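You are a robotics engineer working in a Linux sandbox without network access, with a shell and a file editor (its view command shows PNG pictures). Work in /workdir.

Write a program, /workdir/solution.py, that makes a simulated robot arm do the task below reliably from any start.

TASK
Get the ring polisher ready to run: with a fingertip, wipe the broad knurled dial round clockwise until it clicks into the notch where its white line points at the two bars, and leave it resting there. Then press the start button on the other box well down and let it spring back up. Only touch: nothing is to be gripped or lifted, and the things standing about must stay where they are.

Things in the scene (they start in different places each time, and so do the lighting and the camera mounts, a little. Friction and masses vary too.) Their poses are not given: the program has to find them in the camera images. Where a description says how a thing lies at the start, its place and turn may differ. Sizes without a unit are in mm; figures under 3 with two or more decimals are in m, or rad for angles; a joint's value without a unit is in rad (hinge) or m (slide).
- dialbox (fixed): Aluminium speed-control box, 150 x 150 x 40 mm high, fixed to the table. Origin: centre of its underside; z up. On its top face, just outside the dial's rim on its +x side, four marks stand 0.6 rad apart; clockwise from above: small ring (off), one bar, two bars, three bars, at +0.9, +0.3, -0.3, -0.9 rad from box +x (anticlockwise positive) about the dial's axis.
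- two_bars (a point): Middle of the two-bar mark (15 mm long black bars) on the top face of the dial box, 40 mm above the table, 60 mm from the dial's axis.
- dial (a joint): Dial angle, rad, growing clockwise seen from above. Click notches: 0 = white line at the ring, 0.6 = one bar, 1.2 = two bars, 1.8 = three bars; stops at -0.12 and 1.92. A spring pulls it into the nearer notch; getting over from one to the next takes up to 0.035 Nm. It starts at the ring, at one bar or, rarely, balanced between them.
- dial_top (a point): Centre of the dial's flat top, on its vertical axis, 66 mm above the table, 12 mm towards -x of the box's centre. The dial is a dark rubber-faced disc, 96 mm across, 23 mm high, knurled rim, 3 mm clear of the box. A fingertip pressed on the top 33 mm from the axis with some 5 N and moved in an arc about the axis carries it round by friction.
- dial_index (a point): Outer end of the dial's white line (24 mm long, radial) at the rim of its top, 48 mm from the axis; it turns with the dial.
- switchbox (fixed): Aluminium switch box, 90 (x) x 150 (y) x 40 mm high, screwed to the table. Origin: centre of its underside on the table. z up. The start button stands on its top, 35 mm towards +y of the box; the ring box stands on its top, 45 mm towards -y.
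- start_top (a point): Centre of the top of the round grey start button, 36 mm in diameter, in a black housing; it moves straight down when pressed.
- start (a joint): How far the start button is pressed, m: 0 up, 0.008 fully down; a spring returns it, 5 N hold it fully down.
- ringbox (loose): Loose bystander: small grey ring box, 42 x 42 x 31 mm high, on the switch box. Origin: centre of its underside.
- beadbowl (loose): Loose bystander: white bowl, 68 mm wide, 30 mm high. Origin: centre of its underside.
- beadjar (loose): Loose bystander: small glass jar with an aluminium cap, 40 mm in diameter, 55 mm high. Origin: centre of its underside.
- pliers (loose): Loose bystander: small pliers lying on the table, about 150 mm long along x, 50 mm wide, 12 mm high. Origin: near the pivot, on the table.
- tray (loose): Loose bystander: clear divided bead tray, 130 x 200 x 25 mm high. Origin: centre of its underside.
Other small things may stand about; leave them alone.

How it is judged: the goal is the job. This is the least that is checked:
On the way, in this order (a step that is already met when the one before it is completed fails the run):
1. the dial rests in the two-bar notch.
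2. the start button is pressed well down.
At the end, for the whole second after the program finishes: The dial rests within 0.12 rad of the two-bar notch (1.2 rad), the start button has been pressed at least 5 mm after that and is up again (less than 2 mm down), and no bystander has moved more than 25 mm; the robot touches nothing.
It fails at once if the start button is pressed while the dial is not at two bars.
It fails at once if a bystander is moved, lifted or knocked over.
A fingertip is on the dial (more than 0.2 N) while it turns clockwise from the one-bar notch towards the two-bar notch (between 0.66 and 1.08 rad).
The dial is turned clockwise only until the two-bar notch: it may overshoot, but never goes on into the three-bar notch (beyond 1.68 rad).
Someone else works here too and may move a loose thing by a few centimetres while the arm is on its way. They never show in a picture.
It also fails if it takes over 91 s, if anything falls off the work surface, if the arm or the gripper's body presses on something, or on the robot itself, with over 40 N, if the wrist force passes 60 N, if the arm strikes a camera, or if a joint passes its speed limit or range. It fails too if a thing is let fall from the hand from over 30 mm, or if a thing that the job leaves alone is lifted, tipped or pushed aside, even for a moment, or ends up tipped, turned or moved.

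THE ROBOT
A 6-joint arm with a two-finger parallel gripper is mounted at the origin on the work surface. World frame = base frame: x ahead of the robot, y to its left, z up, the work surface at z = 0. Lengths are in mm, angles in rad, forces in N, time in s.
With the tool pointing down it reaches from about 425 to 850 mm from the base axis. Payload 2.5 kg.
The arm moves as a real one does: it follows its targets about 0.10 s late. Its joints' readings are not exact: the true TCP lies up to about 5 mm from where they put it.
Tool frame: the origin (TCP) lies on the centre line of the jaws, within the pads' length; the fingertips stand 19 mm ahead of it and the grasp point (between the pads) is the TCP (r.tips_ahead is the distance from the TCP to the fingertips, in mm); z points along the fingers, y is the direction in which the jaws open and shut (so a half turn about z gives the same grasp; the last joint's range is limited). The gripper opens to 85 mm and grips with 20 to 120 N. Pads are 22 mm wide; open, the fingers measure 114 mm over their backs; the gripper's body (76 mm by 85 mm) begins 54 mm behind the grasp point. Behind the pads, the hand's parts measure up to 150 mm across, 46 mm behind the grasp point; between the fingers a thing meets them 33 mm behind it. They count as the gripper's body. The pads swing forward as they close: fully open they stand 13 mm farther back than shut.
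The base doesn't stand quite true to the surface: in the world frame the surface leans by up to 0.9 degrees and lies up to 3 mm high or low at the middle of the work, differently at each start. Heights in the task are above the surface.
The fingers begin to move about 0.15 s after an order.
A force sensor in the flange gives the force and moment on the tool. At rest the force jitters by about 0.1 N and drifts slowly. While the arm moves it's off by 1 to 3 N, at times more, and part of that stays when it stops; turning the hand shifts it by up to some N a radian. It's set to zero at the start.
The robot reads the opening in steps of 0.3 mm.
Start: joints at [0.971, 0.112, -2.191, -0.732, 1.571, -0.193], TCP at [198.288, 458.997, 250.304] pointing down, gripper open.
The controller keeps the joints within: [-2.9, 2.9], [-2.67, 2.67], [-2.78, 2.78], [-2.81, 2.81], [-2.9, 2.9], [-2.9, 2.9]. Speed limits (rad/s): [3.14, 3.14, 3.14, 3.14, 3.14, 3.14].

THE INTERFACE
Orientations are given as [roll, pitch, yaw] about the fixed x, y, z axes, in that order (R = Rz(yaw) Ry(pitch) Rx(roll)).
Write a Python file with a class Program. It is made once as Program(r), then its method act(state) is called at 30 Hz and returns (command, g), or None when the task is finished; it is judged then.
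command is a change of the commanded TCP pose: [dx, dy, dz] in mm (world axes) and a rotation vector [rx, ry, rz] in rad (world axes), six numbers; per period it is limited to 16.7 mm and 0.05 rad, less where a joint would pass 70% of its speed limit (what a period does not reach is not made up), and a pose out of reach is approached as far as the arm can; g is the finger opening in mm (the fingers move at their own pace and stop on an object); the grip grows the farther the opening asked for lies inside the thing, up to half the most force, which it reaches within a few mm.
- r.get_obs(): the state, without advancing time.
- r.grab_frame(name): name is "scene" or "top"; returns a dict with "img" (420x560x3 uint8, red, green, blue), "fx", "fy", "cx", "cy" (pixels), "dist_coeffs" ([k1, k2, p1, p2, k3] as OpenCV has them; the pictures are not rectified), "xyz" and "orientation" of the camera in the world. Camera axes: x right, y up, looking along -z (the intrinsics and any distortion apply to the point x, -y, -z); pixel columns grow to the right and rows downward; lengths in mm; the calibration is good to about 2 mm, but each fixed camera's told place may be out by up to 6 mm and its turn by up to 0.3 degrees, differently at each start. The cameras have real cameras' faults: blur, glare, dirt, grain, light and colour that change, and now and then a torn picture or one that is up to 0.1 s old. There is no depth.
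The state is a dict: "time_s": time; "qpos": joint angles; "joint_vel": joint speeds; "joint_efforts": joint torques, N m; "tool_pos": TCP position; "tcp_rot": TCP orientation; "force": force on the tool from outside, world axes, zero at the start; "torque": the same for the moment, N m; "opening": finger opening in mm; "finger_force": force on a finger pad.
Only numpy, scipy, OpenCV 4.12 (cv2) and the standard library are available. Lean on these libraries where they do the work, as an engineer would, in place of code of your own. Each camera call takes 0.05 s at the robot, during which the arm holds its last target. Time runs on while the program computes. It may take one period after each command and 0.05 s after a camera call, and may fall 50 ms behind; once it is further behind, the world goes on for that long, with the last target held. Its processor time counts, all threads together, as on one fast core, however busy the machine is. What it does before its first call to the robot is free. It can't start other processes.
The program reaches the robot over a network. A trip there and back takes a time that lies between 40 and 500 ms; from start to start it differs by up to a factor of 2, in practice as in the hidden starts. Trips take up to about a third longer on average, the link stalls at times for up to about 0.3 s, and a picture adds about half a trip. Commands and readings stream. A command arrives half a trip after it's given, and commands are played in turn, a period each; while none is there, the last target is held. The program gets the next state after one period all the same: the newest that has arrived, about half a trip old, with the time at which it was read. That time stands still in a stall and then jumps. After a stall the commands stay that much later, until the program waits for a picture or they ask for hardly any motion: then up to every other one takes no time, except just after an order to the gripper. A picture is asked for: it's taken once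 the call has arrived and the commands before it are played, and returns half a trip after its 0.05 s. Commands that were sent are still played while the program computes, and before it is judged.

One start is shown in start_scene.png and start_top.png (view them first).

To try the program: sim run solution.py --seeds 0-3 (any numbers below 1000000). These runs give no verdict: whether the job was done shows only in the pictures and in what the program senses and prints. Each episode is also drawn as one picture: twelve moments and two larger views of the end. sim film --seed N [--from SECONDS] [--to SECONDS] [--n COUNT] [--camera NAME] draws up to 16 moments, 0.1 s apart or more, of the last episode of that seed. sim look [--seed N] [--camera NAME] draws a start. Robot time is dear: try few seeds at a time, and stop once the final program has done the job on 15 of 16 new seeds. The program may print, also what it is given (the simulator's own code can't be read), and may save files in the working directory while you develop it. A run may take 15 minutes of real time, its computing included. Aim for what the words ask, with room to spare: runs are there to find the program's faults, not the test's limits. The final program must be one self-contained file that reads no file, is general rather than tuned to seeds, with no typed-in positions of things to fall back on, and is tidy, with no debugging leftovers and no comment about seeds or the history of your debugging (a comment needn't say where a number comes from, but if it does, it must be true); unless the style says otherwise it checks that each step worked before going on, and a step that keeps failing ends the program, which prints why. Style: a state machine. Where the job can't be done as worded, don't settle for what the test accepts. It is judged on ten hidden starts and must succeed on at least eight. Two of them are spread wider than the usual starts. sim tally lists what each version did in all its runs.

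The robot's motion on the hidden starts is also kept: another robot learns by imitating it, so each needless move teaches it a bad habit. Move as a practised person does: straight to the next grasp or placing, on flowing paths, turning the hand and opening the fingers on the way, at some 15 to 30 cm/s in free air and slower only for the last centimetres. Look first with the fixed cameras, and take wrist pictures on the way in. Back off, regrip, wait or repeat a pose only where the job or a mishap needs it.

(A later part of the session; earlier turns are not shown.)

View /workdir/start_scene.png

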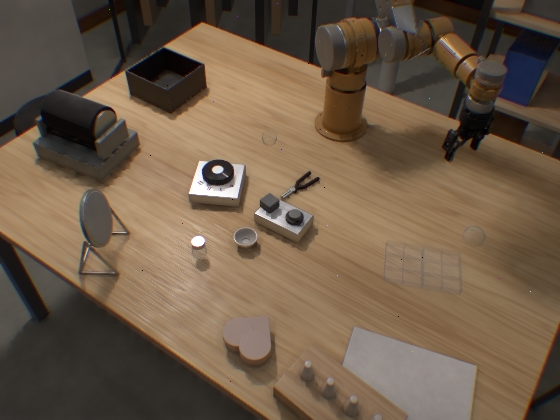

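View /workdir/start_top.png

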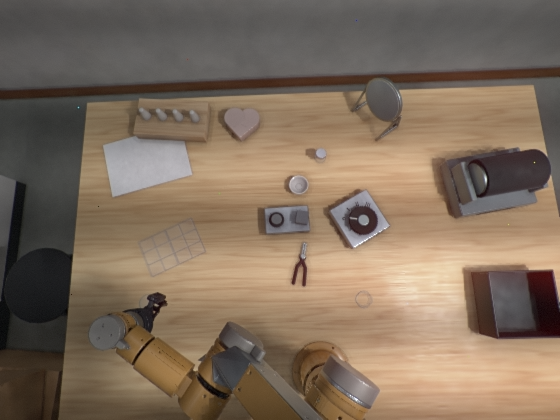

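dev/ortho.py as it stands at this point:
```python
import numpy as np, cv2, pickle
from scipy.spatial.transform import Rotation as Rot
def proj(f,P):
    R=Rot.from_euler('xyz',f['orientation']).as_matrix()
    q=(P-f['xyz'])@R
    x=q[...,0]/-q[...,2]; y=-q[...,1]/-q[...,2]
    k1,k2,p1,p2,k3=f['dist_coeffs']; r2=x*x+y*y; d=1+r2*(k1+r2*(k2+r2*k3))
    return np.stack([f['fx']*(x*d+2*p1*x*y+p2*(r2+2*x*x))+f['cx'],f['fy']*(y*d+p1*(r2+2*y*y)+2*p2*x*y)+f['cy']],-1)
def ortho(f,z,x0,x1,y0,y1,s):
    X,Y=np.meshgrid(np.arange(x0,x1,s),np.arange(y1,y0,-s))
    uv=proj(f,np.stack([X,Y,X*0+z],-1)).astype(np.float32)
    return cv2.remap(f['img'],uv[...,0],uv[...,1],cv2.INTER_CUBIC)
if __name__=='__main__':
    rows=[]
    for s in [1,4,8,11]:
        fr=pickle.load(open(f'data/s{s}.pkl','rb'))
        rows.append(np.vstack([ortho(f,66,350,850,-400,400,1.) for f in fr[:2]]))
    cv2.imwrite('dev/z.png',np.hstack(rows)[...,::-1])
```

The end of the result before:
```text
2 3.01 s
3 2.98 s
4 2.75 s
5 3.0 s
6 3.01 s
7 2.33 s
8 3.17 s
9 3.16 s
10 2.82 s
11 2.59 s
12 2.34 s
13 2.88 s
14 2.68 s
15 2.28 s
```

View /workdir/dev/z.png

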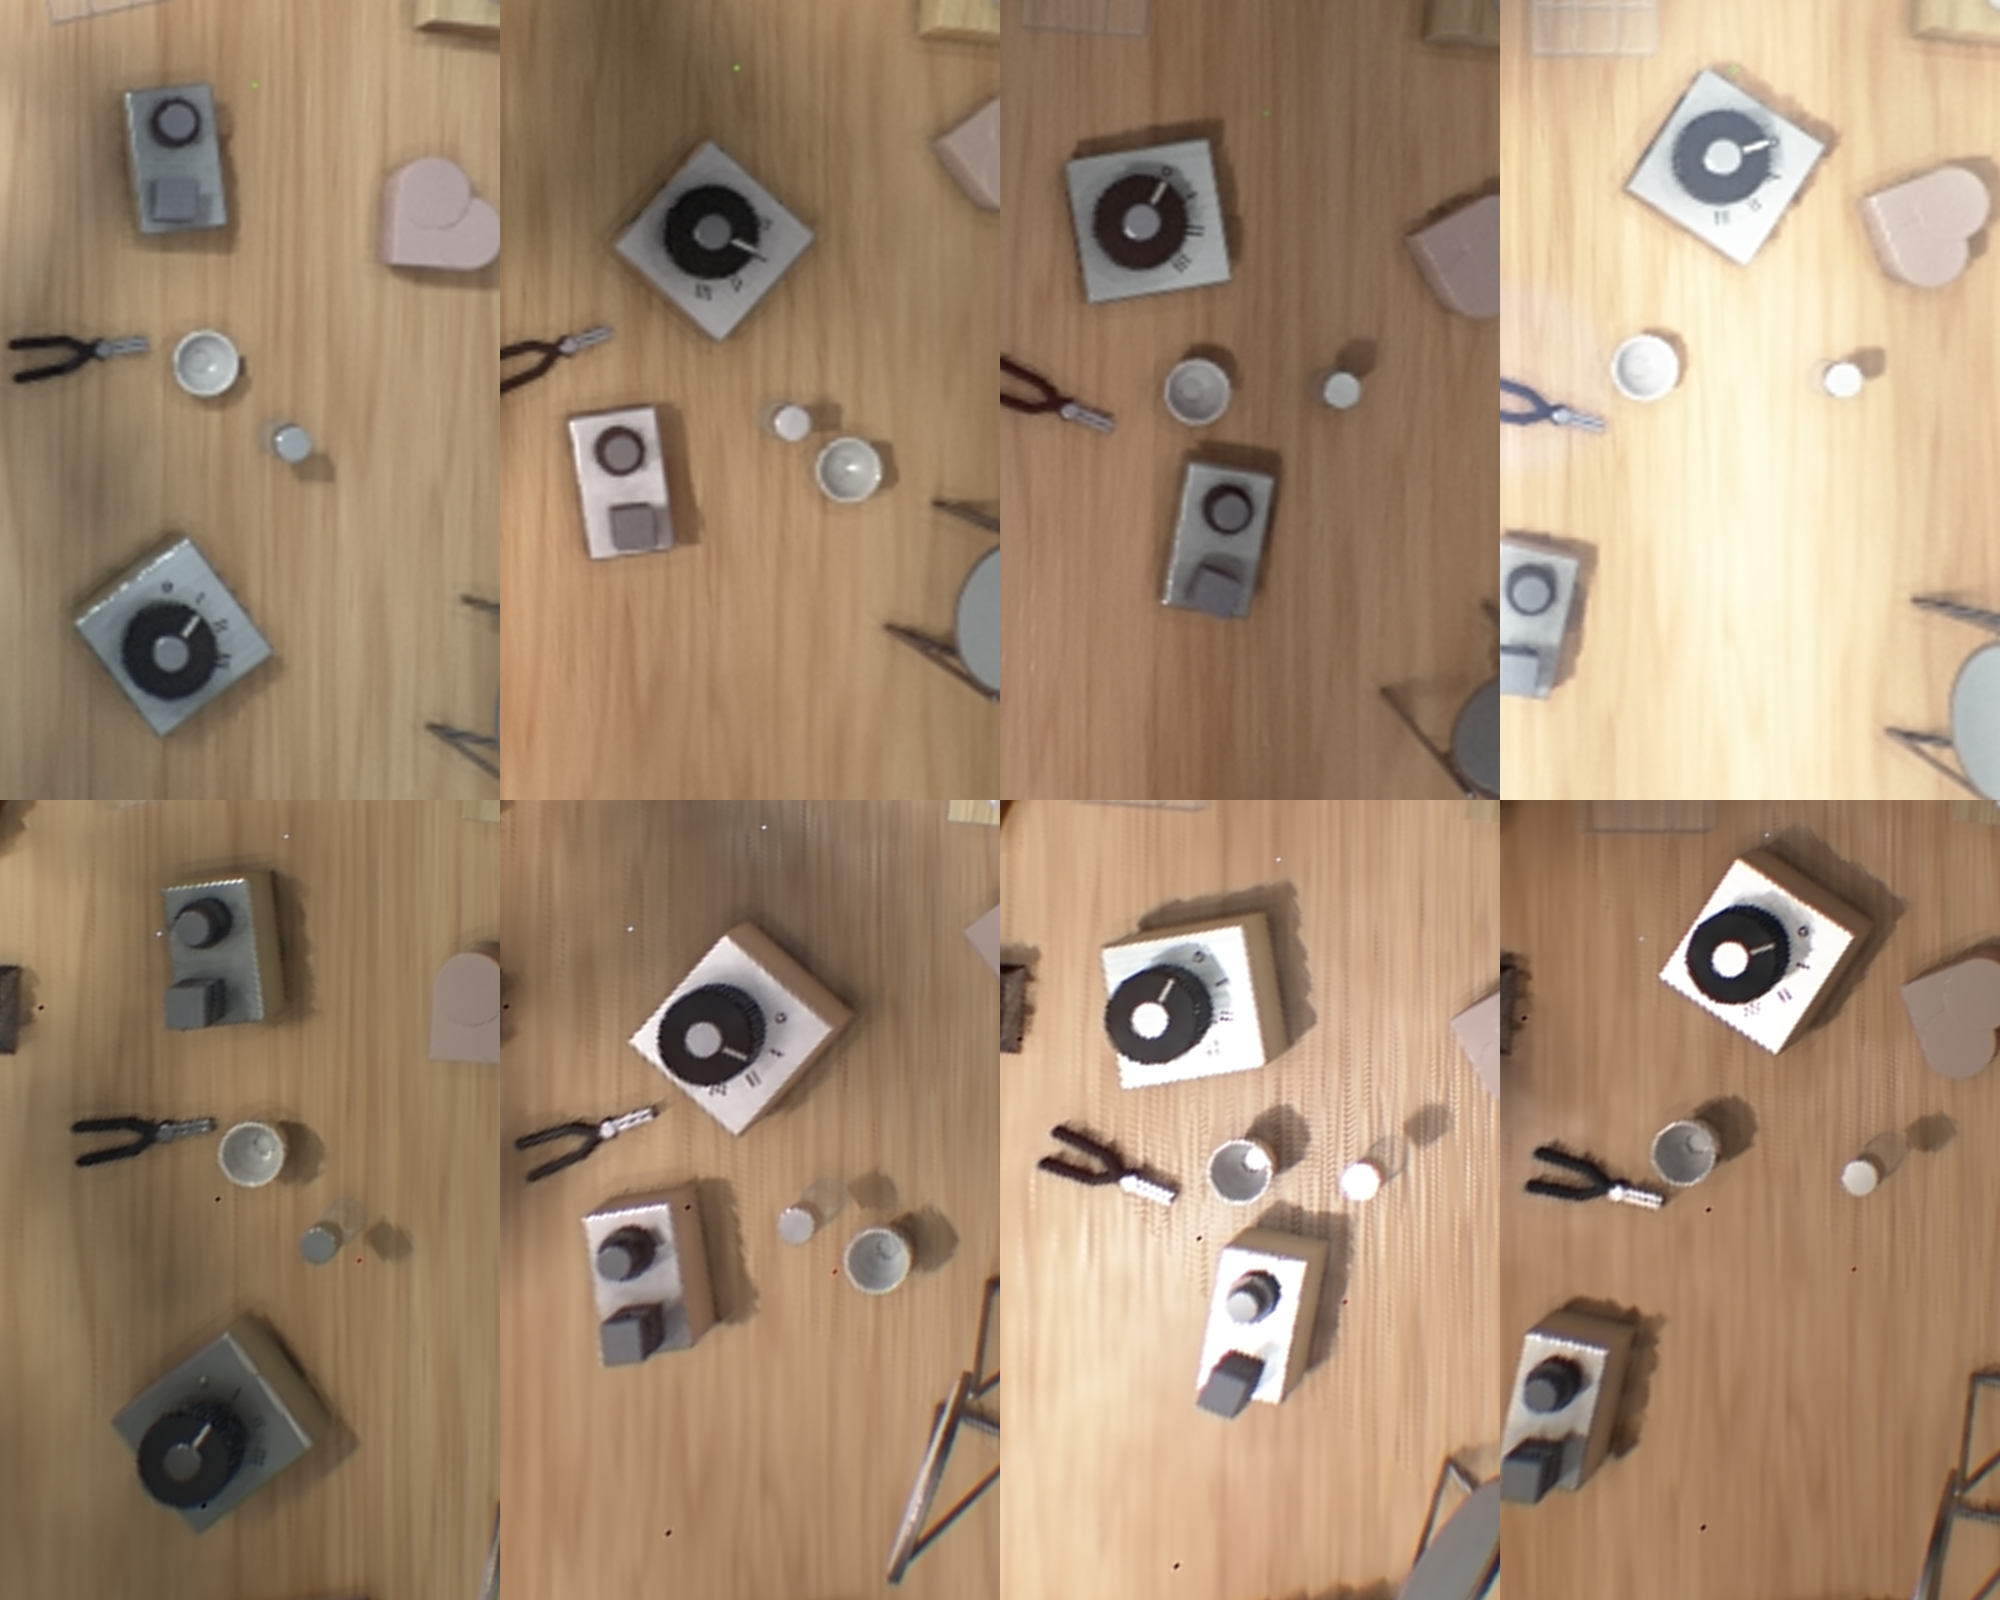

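```bash
cd /workdir; cat > dev/vision.py <<'E'
import cv2
import numpy as np
from scipy.ndimage import map_coordinates
from scipy.optimize import minimize
from scipy.spatial.transform import Rotation

cv2.setNumThreads(1)

# ---- The things (mm, rad) ----
BOX_TOP = 40.0
DIAL_TOP, DIAL_RADIUS, HUB_RADIUS = 66.0, 48.0, 17.5
BUTTON_TOP, BUTTON_RADIUS = 62.0, 18.0
HOUSING_TOP, HOUSING_RADIUS = 52.0, 24.0
NOTCH = 0.6
RING_MARK = 0.9          # bearing of the ring mark from the dial box's +x
TWO_BARS = 1.2           # dial angle to reach

# ---- Vision ----
GRID_STEP = 3.0
GRID_X = np.arange(230.0, 930.0, GRID_STEP)
GRID_Y = np.arange(-560.0, 560.0, GRID_STEP)


def wrap(a):
    return (a + np.pi) % (2 * np.pi) - np.pi


def unit(a):
    return np.stack([np.cos(a), np.sin(a)], -1)


def turn(points, yaw):
    """Turn planar points about the origin; an array of yaws adds a leading axis."""
    c, s = np.cos(yaw)[..., None], np.sin(yaw)[..., None]
    x, y = points[:, 0], points[:, 1]
    return np.stack([c * x - s * y, s * x + c * y], -1)


class View:
    """One picture, sampled at world points."""

    def __init__(self, frame):
        self.frame = frame
        self.eye = np.asarray(frame["xyz"], float)
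        self.rot = Rotation.from_euler("xyz", frame["orientation"]).as_matrix()
        # The logarithm turns contrast ratios into differences, whatever the lighting.
        self.colour = cv2.GaussianBlur(np.log(frame["img"].astype(np.float32) + 25), (0, 0), 0.6)
        self.grey = self.colour.mean(axis=2)

    def pixels(self, xy, z):
        f = self.frame
        p = np.concatenate([xy, np.broadcast_to(z, xy.shape[:-1])[..., None]], -1)
        q = (p - self.eye) @ self.rot
        x, y = -q[..., 0] / q[..., 2], q[..., 1] / q[..., 2]
        k1, k2, p1, p2, k3 = f["dist_coeffs"]
        r2 = x * x + y * y
        radial = 1 + r2 * (k1 + r2 * (k2 + r2 * k3))
        u = f["fx"] * (x * radial + 2 * p1 * x * y + p2 * (r2 + 2 * x * x)) + f["cx"]
        v = f["fy"] * (y * radial + p1 * (r2 + 2 * y * y) + 2 * p2 * x * y) + f["cy"]
        return u, v

    def sample(self, image, xy, z):
        u, v = self.pixels(xy, z)
        rows = (-1, u.shape[-1])
        out = cv2.remap(image, u.reshape(rows).astype(np.float32), v.reshape(rows).astype(np.float32),
                        cv2.INTER_CUBIC, borderMode=cv2.BORDER_REPLICATE)
        return out.reshape(u.shape + image.shape[2:])

    def slope(self, xy):
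        """Sideways shift of the line of sight at xy for each mm of height."""
        return (self.eye[:2] - xy) / (self.eye[2] - DIAL_TOP)


class Outline:
    """Edges of a box with a round control on it, about the control's axis."""
    HALF = 2.5

    def __init__(self, corners, circles, skip):
        points, normals, heights, groups = [], [], [], []
        for a, b in zip(corners, np.roll(corners, -1, axis=0)):
            along = (b - a) / np.linalg.norm(b - a)
            points.append(a + np.linspace(0.06, 0.94, 20)[:, None] * (b - a))
            normals.append(np.tile([along[1], -along[0]], (20, 1)))
            heights.append(np.full(20, BOX_TOP))
        for radius, height in circles:
            ring = unit(np.linspace(0, 2 * np.pi, 40, endpoint=False))
            points.append(radius * ring)
            normals.append(ring)
            heights.append(np.full(40, height))
        self.points, self.normals = np.vstack(points), np.vstack(normals)
        self.heights = np.concatenate(heights)
        self.inward = np.concatenate([np.ones(40), -np.ones(40)])

    def scores(self, view, xy, yaw):
        """Edge strength (box, control) of the outline laid at xy with the given yaw(s)."""
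        yaw = np.asarray(yaw, float)
        p, n = xy + turn(self.points, yaw), self.HALF * turn(self.normals, yaw)
        inner, outer = view.sample(view.colour, np.stack([p - n, p + n]), self.heights)
        step = inner - outer
        # Aluminium is bluer than the wood; the controls are a light disc in a dark ring.
        tint = step[..., :80, 2] - step[..., :80, 0]
        box = np.abs(step[..., :80, :].mean(-1)) * 0.5 + 2 * tint
        control = step[..., 80:, :].mean(-1) * self.inward
        return np.tanh(box / 0.6).mean(-1), np.tanh(control / 0.6).mean(-1)

    def fit(self, view, xy, yaw):
        def cost(p):
            return -sum(self.scores(view, p[:2], p[2] / 80))
        start = np.array([*xy, 80 * yaw])
        res = minimize(cost, start, method="Nelder-Mead", options={
            "initial_simplex": start + np.vstack([np.zeros(3), 2.5 * np.eye(3)]),
            "xatol": 0.15, "fatol": 1e-3, "maxfev": 90})
        return res.x[:2], res.x[2] / 80, -res.fun


def rectangle(x0, x1, y0, y1):
    return np.array([[x0, y0], [x1, y0], [x1, y1], [x0, y1]], float)


DIAL_BOX = Outline(rectangle(-63, 87, -75, 75), [(HUB_RADIUS, DIAL_TOP), (DIAL_RADIUS, DIAL_TOP)], None)
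SWITCH_BOX = Outline(rectangle(-45, 45, -110, 40), [(BUTTON_RADIUS, BUTTON_TOP), (HOUSING_RADIUS, HOUSING_TOP)], None)
E
cat > dev/zoom.py <<'E'
import sys; sys.path.insert(0,'dev')
from ortho import *
# button crops at z=62 from scene, many seeds
pts={1:(527,278),4:(469,-50),8:(577,-108),11:(380,-188)}
rows=[]
for s,(x,y) in pts.items():
    fr=pickle.load(open(f'data/s{s}.pkl','rb'))
    col=[]
    for n in (0,1):
        f=dict(fr[n]); f['img']=np.mean([g['img'] for g in fr[n::2]],0).astype(np.uint8)
        u,v=proj(f,np.array([x,y,55.])).astype(int)
        col.append(cv2.resize(f['img'][v-16:v+16,u-16:u+16],None,fx=14,fy=14,interpolation=cv2.INTER_CUBIC))
    rows.append(np.vstack(col))
cv2.imwrite('dev/z.png',np.hstack(rows)[...,::-1])
E
python3 dev/zoom.py
```

View /workdir/dev/z.png

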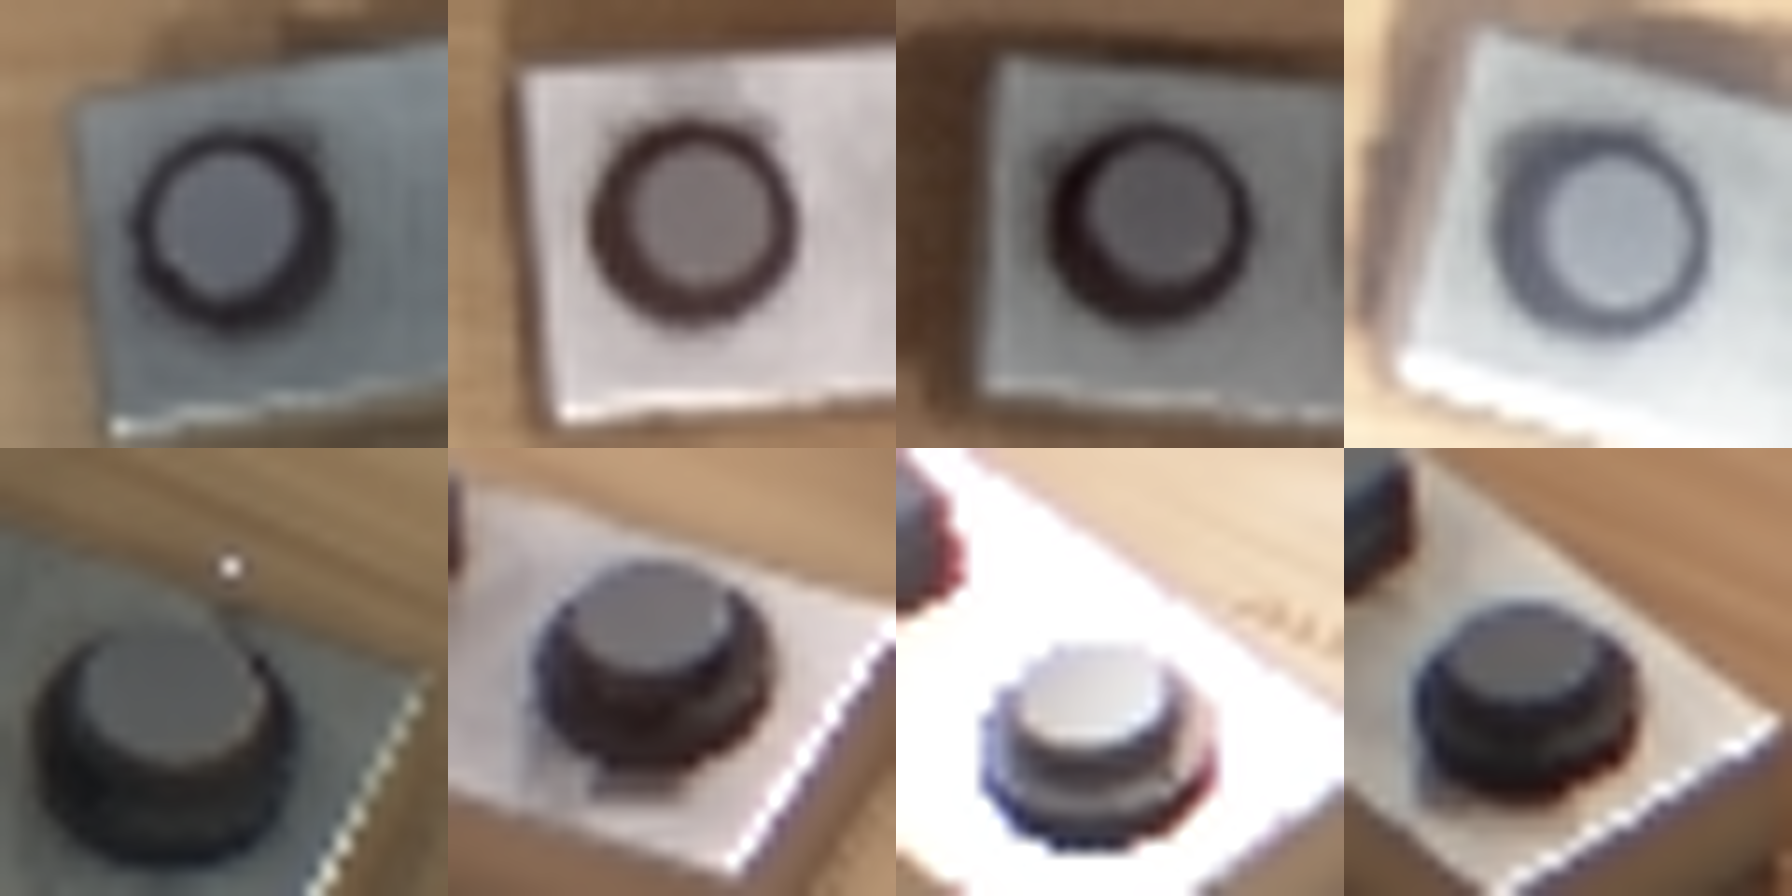

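```bash
cd /workdir; python3 - <<'E'
s=open('dev/vision.py').read()
s=s[:s.index('class Outline')]+'''class Control:
    """A box with a round control on it: a light disc in a dark collar. Origin on the control's axis."""
    REACH = 2.5          # edges are sampled this far to either side

    def __init__(self, name, box, disc, collar):
        self.name = name
        self.disc_radius, self.top = disc
        self.collar_radius, self.collar_top = collar
        x0, x1, y0, y1 = box
        corners = np.array([[x0, y0], [x1, y0], [x1, y1], [x0, y1]], float)
        sides = np.roll(corners, -1, axis=0) - corners
        along = np.linspace(0.06, 0.94, 20)[None, :, None]
        self.edge = (corners[:, None] + along * sides[:, None]).reshape(-1, 2)
        self.normal = np.repeat(unit(np.arange(-1, 3) * np.pi / 2), 20, axis=0)
        self.round = unit(np.linspace(0, 2 * np.pi, 40, endpoint=False))

    def step(self, view, image, points, normals, z):
        """How much the image is higher inside an edge than outside."""
        n = self.REACH * normals
        inner, outer = view.sample(image, np.stack([points - n, points + n]), z)
        return inner - outer

    def box_score(self, view, xy, yaw):
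        """Evidence for the edges of the box top: aluminium is bluer than the table."""
        yaw = np.asarray(yaw, float)
        d = self.step(view, view.colour, xy + turn(self.edge, yaw), turn(self.normal, yaw), BOX_TOP)
        return np.tanh((0.5 * np.abs(d.mean(-1)) + 2 * (d[..., 2] - d[..., 0])) / 0.6).mean(-1)

    def round_score(self, view, xy):
        """Evidence for the disc and the collar's silhouette."""
        collar_z = np.where(self.round @ view.slope(xy) > 0, BOX_TOP + 1, self.collar_top)
        disc = self.step(view, view.grey, xy + self.disc_radius * self.round, self.round, self.top)
        collar = self.step(view, view.grey, xy + self.collar_radius * self.round, self.round, collar_z)
        return (np.tanh(disc / 0.6).mean() - np.tanh(collar / 0.6).mean()) / 2

    def response(self, view, plan):
        """Correlation of the control's look with the plan view, at every grid point."""
        half = int((self.collar_radius + 9) / GRID_STEP)
        cells = np.arange(-half, half + 1) * GRID_STEP
        grid = np.stack(np.meshgrid(cells, cells, indexing="ij"), -1)
        slope = view.slope(np.array([GRID_X.mean(), GRID_Y.mean()]))

        def disc(radius, z):
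            distance = np.linalg.norm(grid + slope * (z - DIAL_TOP), axis=-1)
            return np.clip((radius - distance) / GRID_STEP + 0.5, 0, 1)
        dark = np.maximum(disc(self.collar_radius, self.collar_top), disc(self.collar_radius, BOX_TOP))
        template = 1 - dark + 0.7 * disc(self.disc_radius, self.top)
        padded = cv2.copyMakeBorder(plan, half, half, half, half, cv2.BORDER_REPLICATE)
        return cv2.matchTemplate(padded, template.astype(np.float32), cv2.TM_CCOEFF_NORMED)

    def fit(self, view, xy, yaw):
        """Refine the pose in one view; returns position, yaw and score."""
        def cost(p):
            return -self.box_score(view, p[:2], p[2] / 80) - self.round_score(view, p[:2])
        start = np.array([*xy, 80 * yaw])
        res = minimize(cost, start, method="Nelder-Mead", options={
            "initial_simplex": start + np.vstack([np.zeros(3), 2.5 * np.eye(3)]),
            "xatol": 0.2, "fatol": 2e-3, "maxfev": 70})
        return res.x[:2], res.x[2] / 80, -res.fun

    def find(self, views, plans, avoid=None):
        """The pose as each view sees it: a list of (position, yaw, score)."""
        slack = 7        # grid cells by which the cameras may disagree
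        maps = [self.response(v, p) for v, p in zip(views, plans)]
        joint = sum(cv2.dilate(m, np.ones((slack, slack), np.uint8)) + 0.3 * m for m in maps)
        if avoid is not None:
            joint[np.hypot(GRID_X[:, None] - avoid[0], GRID_Y[None] - avoid[1]) < 90] = -9
        yaws = np.linspace(-np.pi, np.pi, 120, endpoint=False)
        best = None
        for _ in range(8):
            i, j = np.unravel_index(joint.argmax(), joint.shape)
            joint[max(i - 12, 0):i + 13, max(j - 12, 0):j + 13] = -9
            i0, j0 = max(i - slack, 0), max(j - slack, 0)
            spots, score = [], 0
            for view, m in zip(views, maps):
                window = m[i0:i + slack + 1, j0:j + slack + 1]
                a, b = np.unravel_index(window.argmax(), window.shape)
                spots.append(np.array([GRID_X[i0 + a], GRID_Y[j0 + b]]))
                score = score + self.box_score(view, spots[-1], yaws) + self.round_score(view, spots[-1])
            if best is None or score.max() > best[0]:
                best = score.max(), spots, yaws[score.argmax()]
            print_c.append((round(float(score.max()),2),_))
        return [self.fit(v, xy, best[2]) for v, xy in zip(views, best[1])]

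print_c=[]
DIAL = Control("dial", (-63, 87, -75, 75), (HUB_RADIUS, DIAL_TOP), (DIAL_RADIUS, DIAL_TOP))
BUTTON = Control("start button", (-45, 45, -110, 40), (BUTTON_RADIUS, BUTTON_TOP), (HOUSING_RADIUS, HOUSING_TOP))


def plan_view(view):
    """The work area as seen from straight above, at the height of the controls' tops."""
    return view.sample(view.grey, np.stack(np.meshgrid(GRID_X, GRID_Y, indexing="ij"), -1), DIAL_TOP)


DIAL_ANGLES = np.arange(-0.3, 2.1, 0.01)


def line_evidence(view, xy, yaw):
    """For each of DIAL_ANGLES, how clearly a light radial line lies there on the dial."""
    bearing = yaw + RING_MARK - DIAL_ANGLES
    line = np.stack([np.linspace(26, 43, 9), np.zeros(9)], -1)
    left, middle, right = (view.sample(view.grey, xy + turn(line + [0, side], bearing), DIAL_TOP)
                           for side in (6, 0, -6))
    return (middle - np.maximum(left, right)).mean(-1)
'''
s=s.replace("HOUSING_TOP, HOUSING_RADIUS = 52.0, 24.0","HOUSING_TOP, HOUSING_RADIUS = 51.0, 25.0")
open('dev/vision.py','w').write(s)
E
cat > dev/tv.py <<'E'
import sys,pickle,time,glob; sys.path.insert(0,'dev')
import vision as V, numpy as np, cv2
np.set_printoptions(precision=2,suppress=True,linewidth=200)
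tiles=[]
for s in range(16):
    fr=pickle.load(open(f'data/s{s}.pkl','rb'))[:2]
    t=time.process_time()
    vs=[V.View(f) for f in fr]; pl=[V.plan_view(v) for v in vs]
    V.print_c.clear(); d=V.DIAL.find(vs,pl); c1=sorted(V.print_c)[::-1][:2]
    V.print_c.clear(); b=V.BUTTON.find(vs,pl,d[0][0]); c2=sorted(V.print_c)[::-1][:2]
    ev=[V.line_evidence(v,x[0],x[1]) for v,x in zip(vs,d)]
    print(s,'%.2fs'%(time.process_time()-t),'D',d[0][0].round(),d[1][0]-d[0][0],np.array([d[0][1],d[1][1],d[0][2],d[1][2]]),c1,'line',np.array([V.DIAL_ANGLES[e.argmax()] for e in ev]+[e.max() for e in ev]))
    print('        B',b[0][0].round(),b[1][0]-b[0][0],np.array([b[0][1],b[1][1],b[0][2],b[1][2]]),c2)
    row=[]
    for C,r in((V.DIAL,d),(V.BUTTON,b)):
        for v,(xy,yaw,_) in zip(vs,r):
            u0,v0=[int(a[0])-36 for a in v.pixels(xy[None],50.)]
            im=cv2.resize(v.frame['img'][v0:v0+72,u0:u0+72],None,fx=3,fy=3,interpolation=cv2.INTER_CUBIC)
            for P,z in((xy+V.turn(C.edge,np.array(yaw)),40.),(xy+C.disc_radius*C.round[::3],C.top)):
                for a,c in zip(*v.pixels(P,z)): im[int((c-v0+.5)*3).__mod__(216),int((a-u0+.5)*3)%216]=(0,255,0)
            row.append(im)
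    tiles.append(np.hstack(row))
cv2.imwrite('dev/z.png',np.hstack([np.vstack(tiles[:8]),np.vstack(tiles[8:])])[...,::-1])
E
python3 dev/tv.py
```

View /workdir/dev/z.png

```text
0 0.50s D [568. 136.] [-16.06  -1.47] [-0.65 -0.64  0.76  1.14] [(1.52, 0), (0.37, 3)] line [-0.02  0.03  0.21  0.86]
        B [ 656. -180.] [-11.89   0.68] [0.26 0.28 1.06 0.79] [(1.83, 0), (0.66, 3)]
1 0.37s D [ 520. -253.] [13.64 -7.86] [0.65 0.66 1.2  0.83] [(1.95, 0), (0.37, 1)] line [0.63 0.6  0.65 0.67]
        B [528. 280.] [11.33 -8.51] [0.11 0.12 1.11 0.99] [(1.66, 0), (0.5, 5)]
2 0.43s D [549. 136.] [-4.17 10.73] [-0.49 -0.47  1.24  1.26] [(2.25, 0), (0.5, 6)] line [0.57 0.65 0.67 0.75]
        B [ 511. -245.] [ 1.47 17.06] [-1.04 -1.02  1.07  0.7 ] [(1.51, 0), (0.59, 2)]
3 0.41s D [ 555. -220.] [6.26 5.38] [0.31 0.31 1.17 0.77] [(1.83, 0), (0.39, 1)] line [0.62 0.59 0.65 0.7 ]
        B [589.  99.] [4.47 4.46] [-0.27 -0.26  1.11  0.83] [(1.8, 0), (0.4, 4)]
4 0.41s D [562. 168.] [-8.85 -7.6 ] [-0.73 -0.73  1.31  1.47] [(2.72, 0), (0.29, 1)] line [0.57 0.6  0.72 0.65]
        B [472. -53.] [-10.98 -12.04] [0.14 0.16 1.25 0.86] [(2.05, 0), (1.05, 2)]
5 0.45s D [ 473. -193.] [ 6.89 -7.83] [-0.42 -0.41  1.12  1.07] [(1.91, 0), (0.53, 1)] line [0.63 0.69 0.76 0.59]
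        B [512. 210.] [-0.75 -6.45] [-0.25 -0.24  1.    1.01] [(1.25, 0), (0.41, 7)]
6 0.38s D [463. 240.] [ 5.16 -1.23] [-0.03 -0.02  1.32  1.22] [(2.33, 0), (0.38, 1)] line [0.6  0.59 0.82 0.55]
        B [678. -49.] [8.05 1.23] [-0.37 -0.36  1.08  0.84] [(1.87, 0), (0.82, 1)]
7 0.42s D [536. -89.] [-8.36  5.31] [-0.49 -0.47  1.33  0.93] [(2.23, 0), (0.54, 3)] line [0.33 0.38 0.72 0.7 ]
        B [538. 258.] [-9.64  4.9 ] [0.63 0.62 1.24 0.98] [(1.72, 0), (0.42, 7)]
8 0.45s D [491. 178.] [8.75 1.45] [0.17 0.17 1.39 1.34] [(2.54, 0), (0.36, 1)] line [ 0.03 -0.01  0.7   0.73]
        B [ 581. -112.] [6.82 2.46] [-0.2  -0.19  1.22  0.81] [(1.88, 0), (0.99, 1)]
9 0.41s D [ 621. -252.] [-4.19  6.46] [0.52 0.53 1.15 1.11] [(2.2, 0), (0.58, 1)] line [0.67 0.66 0.56 0.7 ]
        B [642. 163.] [-4.05  5.94] [0.07 0.09 1.02 1.11] [(1.75, 0), (0.5, 7)]
10 0.40s D [490. 156.] [2.7  8.29] [-0.38 -0.37  1.35  1.11] [(2.22, 0), (0.39, 2)] line [0.57 0.62 0.73 0.76]
        B [ 539. -221.] [4.66 9.09] [0.41 0.44 1.23 0.81] [(1.81, 0), (0.33, 6)]
11 0.41s D [573. 243.] [ 6.58 -2.82] [-0.58 -0.59  0.97  1.5 ] [(2.01, 0), (0.26, 2)] line [-0.01 -0.02  0.49  0.76]
        B [ 381. -194.] [ 5.25 -3.7 ] [-0.23 -0.22  0.79  0.75] [(1.17, 0), (0.28, 1)]
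12 0.42s D [ 571. -114.] [ 3.18 -3.62] [0.06 0.05 1.45 1.13] [(2.27, 0), (0.47, 1)] line [0.02 0.   0.7  0.75]
        B [539. 322.] [ 6.51 -2.08] [-0.3  -0.29  1.32  0.73] [(1.47, 0), (0.7, 1)]
13 0.41s D [ 543. -130.] [-8.32 -0.16] [0.17 0.17 1.27 1.18] [(2.3, 0), (0.34, 1)] line [0.35 0.35 0.61 0.76]
        B [501. 290.] [-9.05 -2.49] [-0.2  -0.19  1.03  0.95] [(1.3, 0), (0.38, 7)]
14 0.38s D [ 486. -149.] [6.38 3.27] [0.54 0.56 1.14 1.03] [(1.92, 0), (0.42, 1)] line [0.61 0.59 0.46 0.85]
        B [470. 288.] [8.55 1.3 ] [0.53 0.51 1.17 0.99] [(1.32, 0), (1.16, 1)]
15 0.38s D [446. 259.] [4.45 2.61] [-0.46 -0.45  1.36  0.97] [(2.27, 0), (0.49, 2)] line [0.61 0.63 0.6  0.75]
        B [ 433. -120.] [9.83 6.86] [-0.17 -0.18  1.1   0.67] [(1.45, 0), (0.7, 1)]
```

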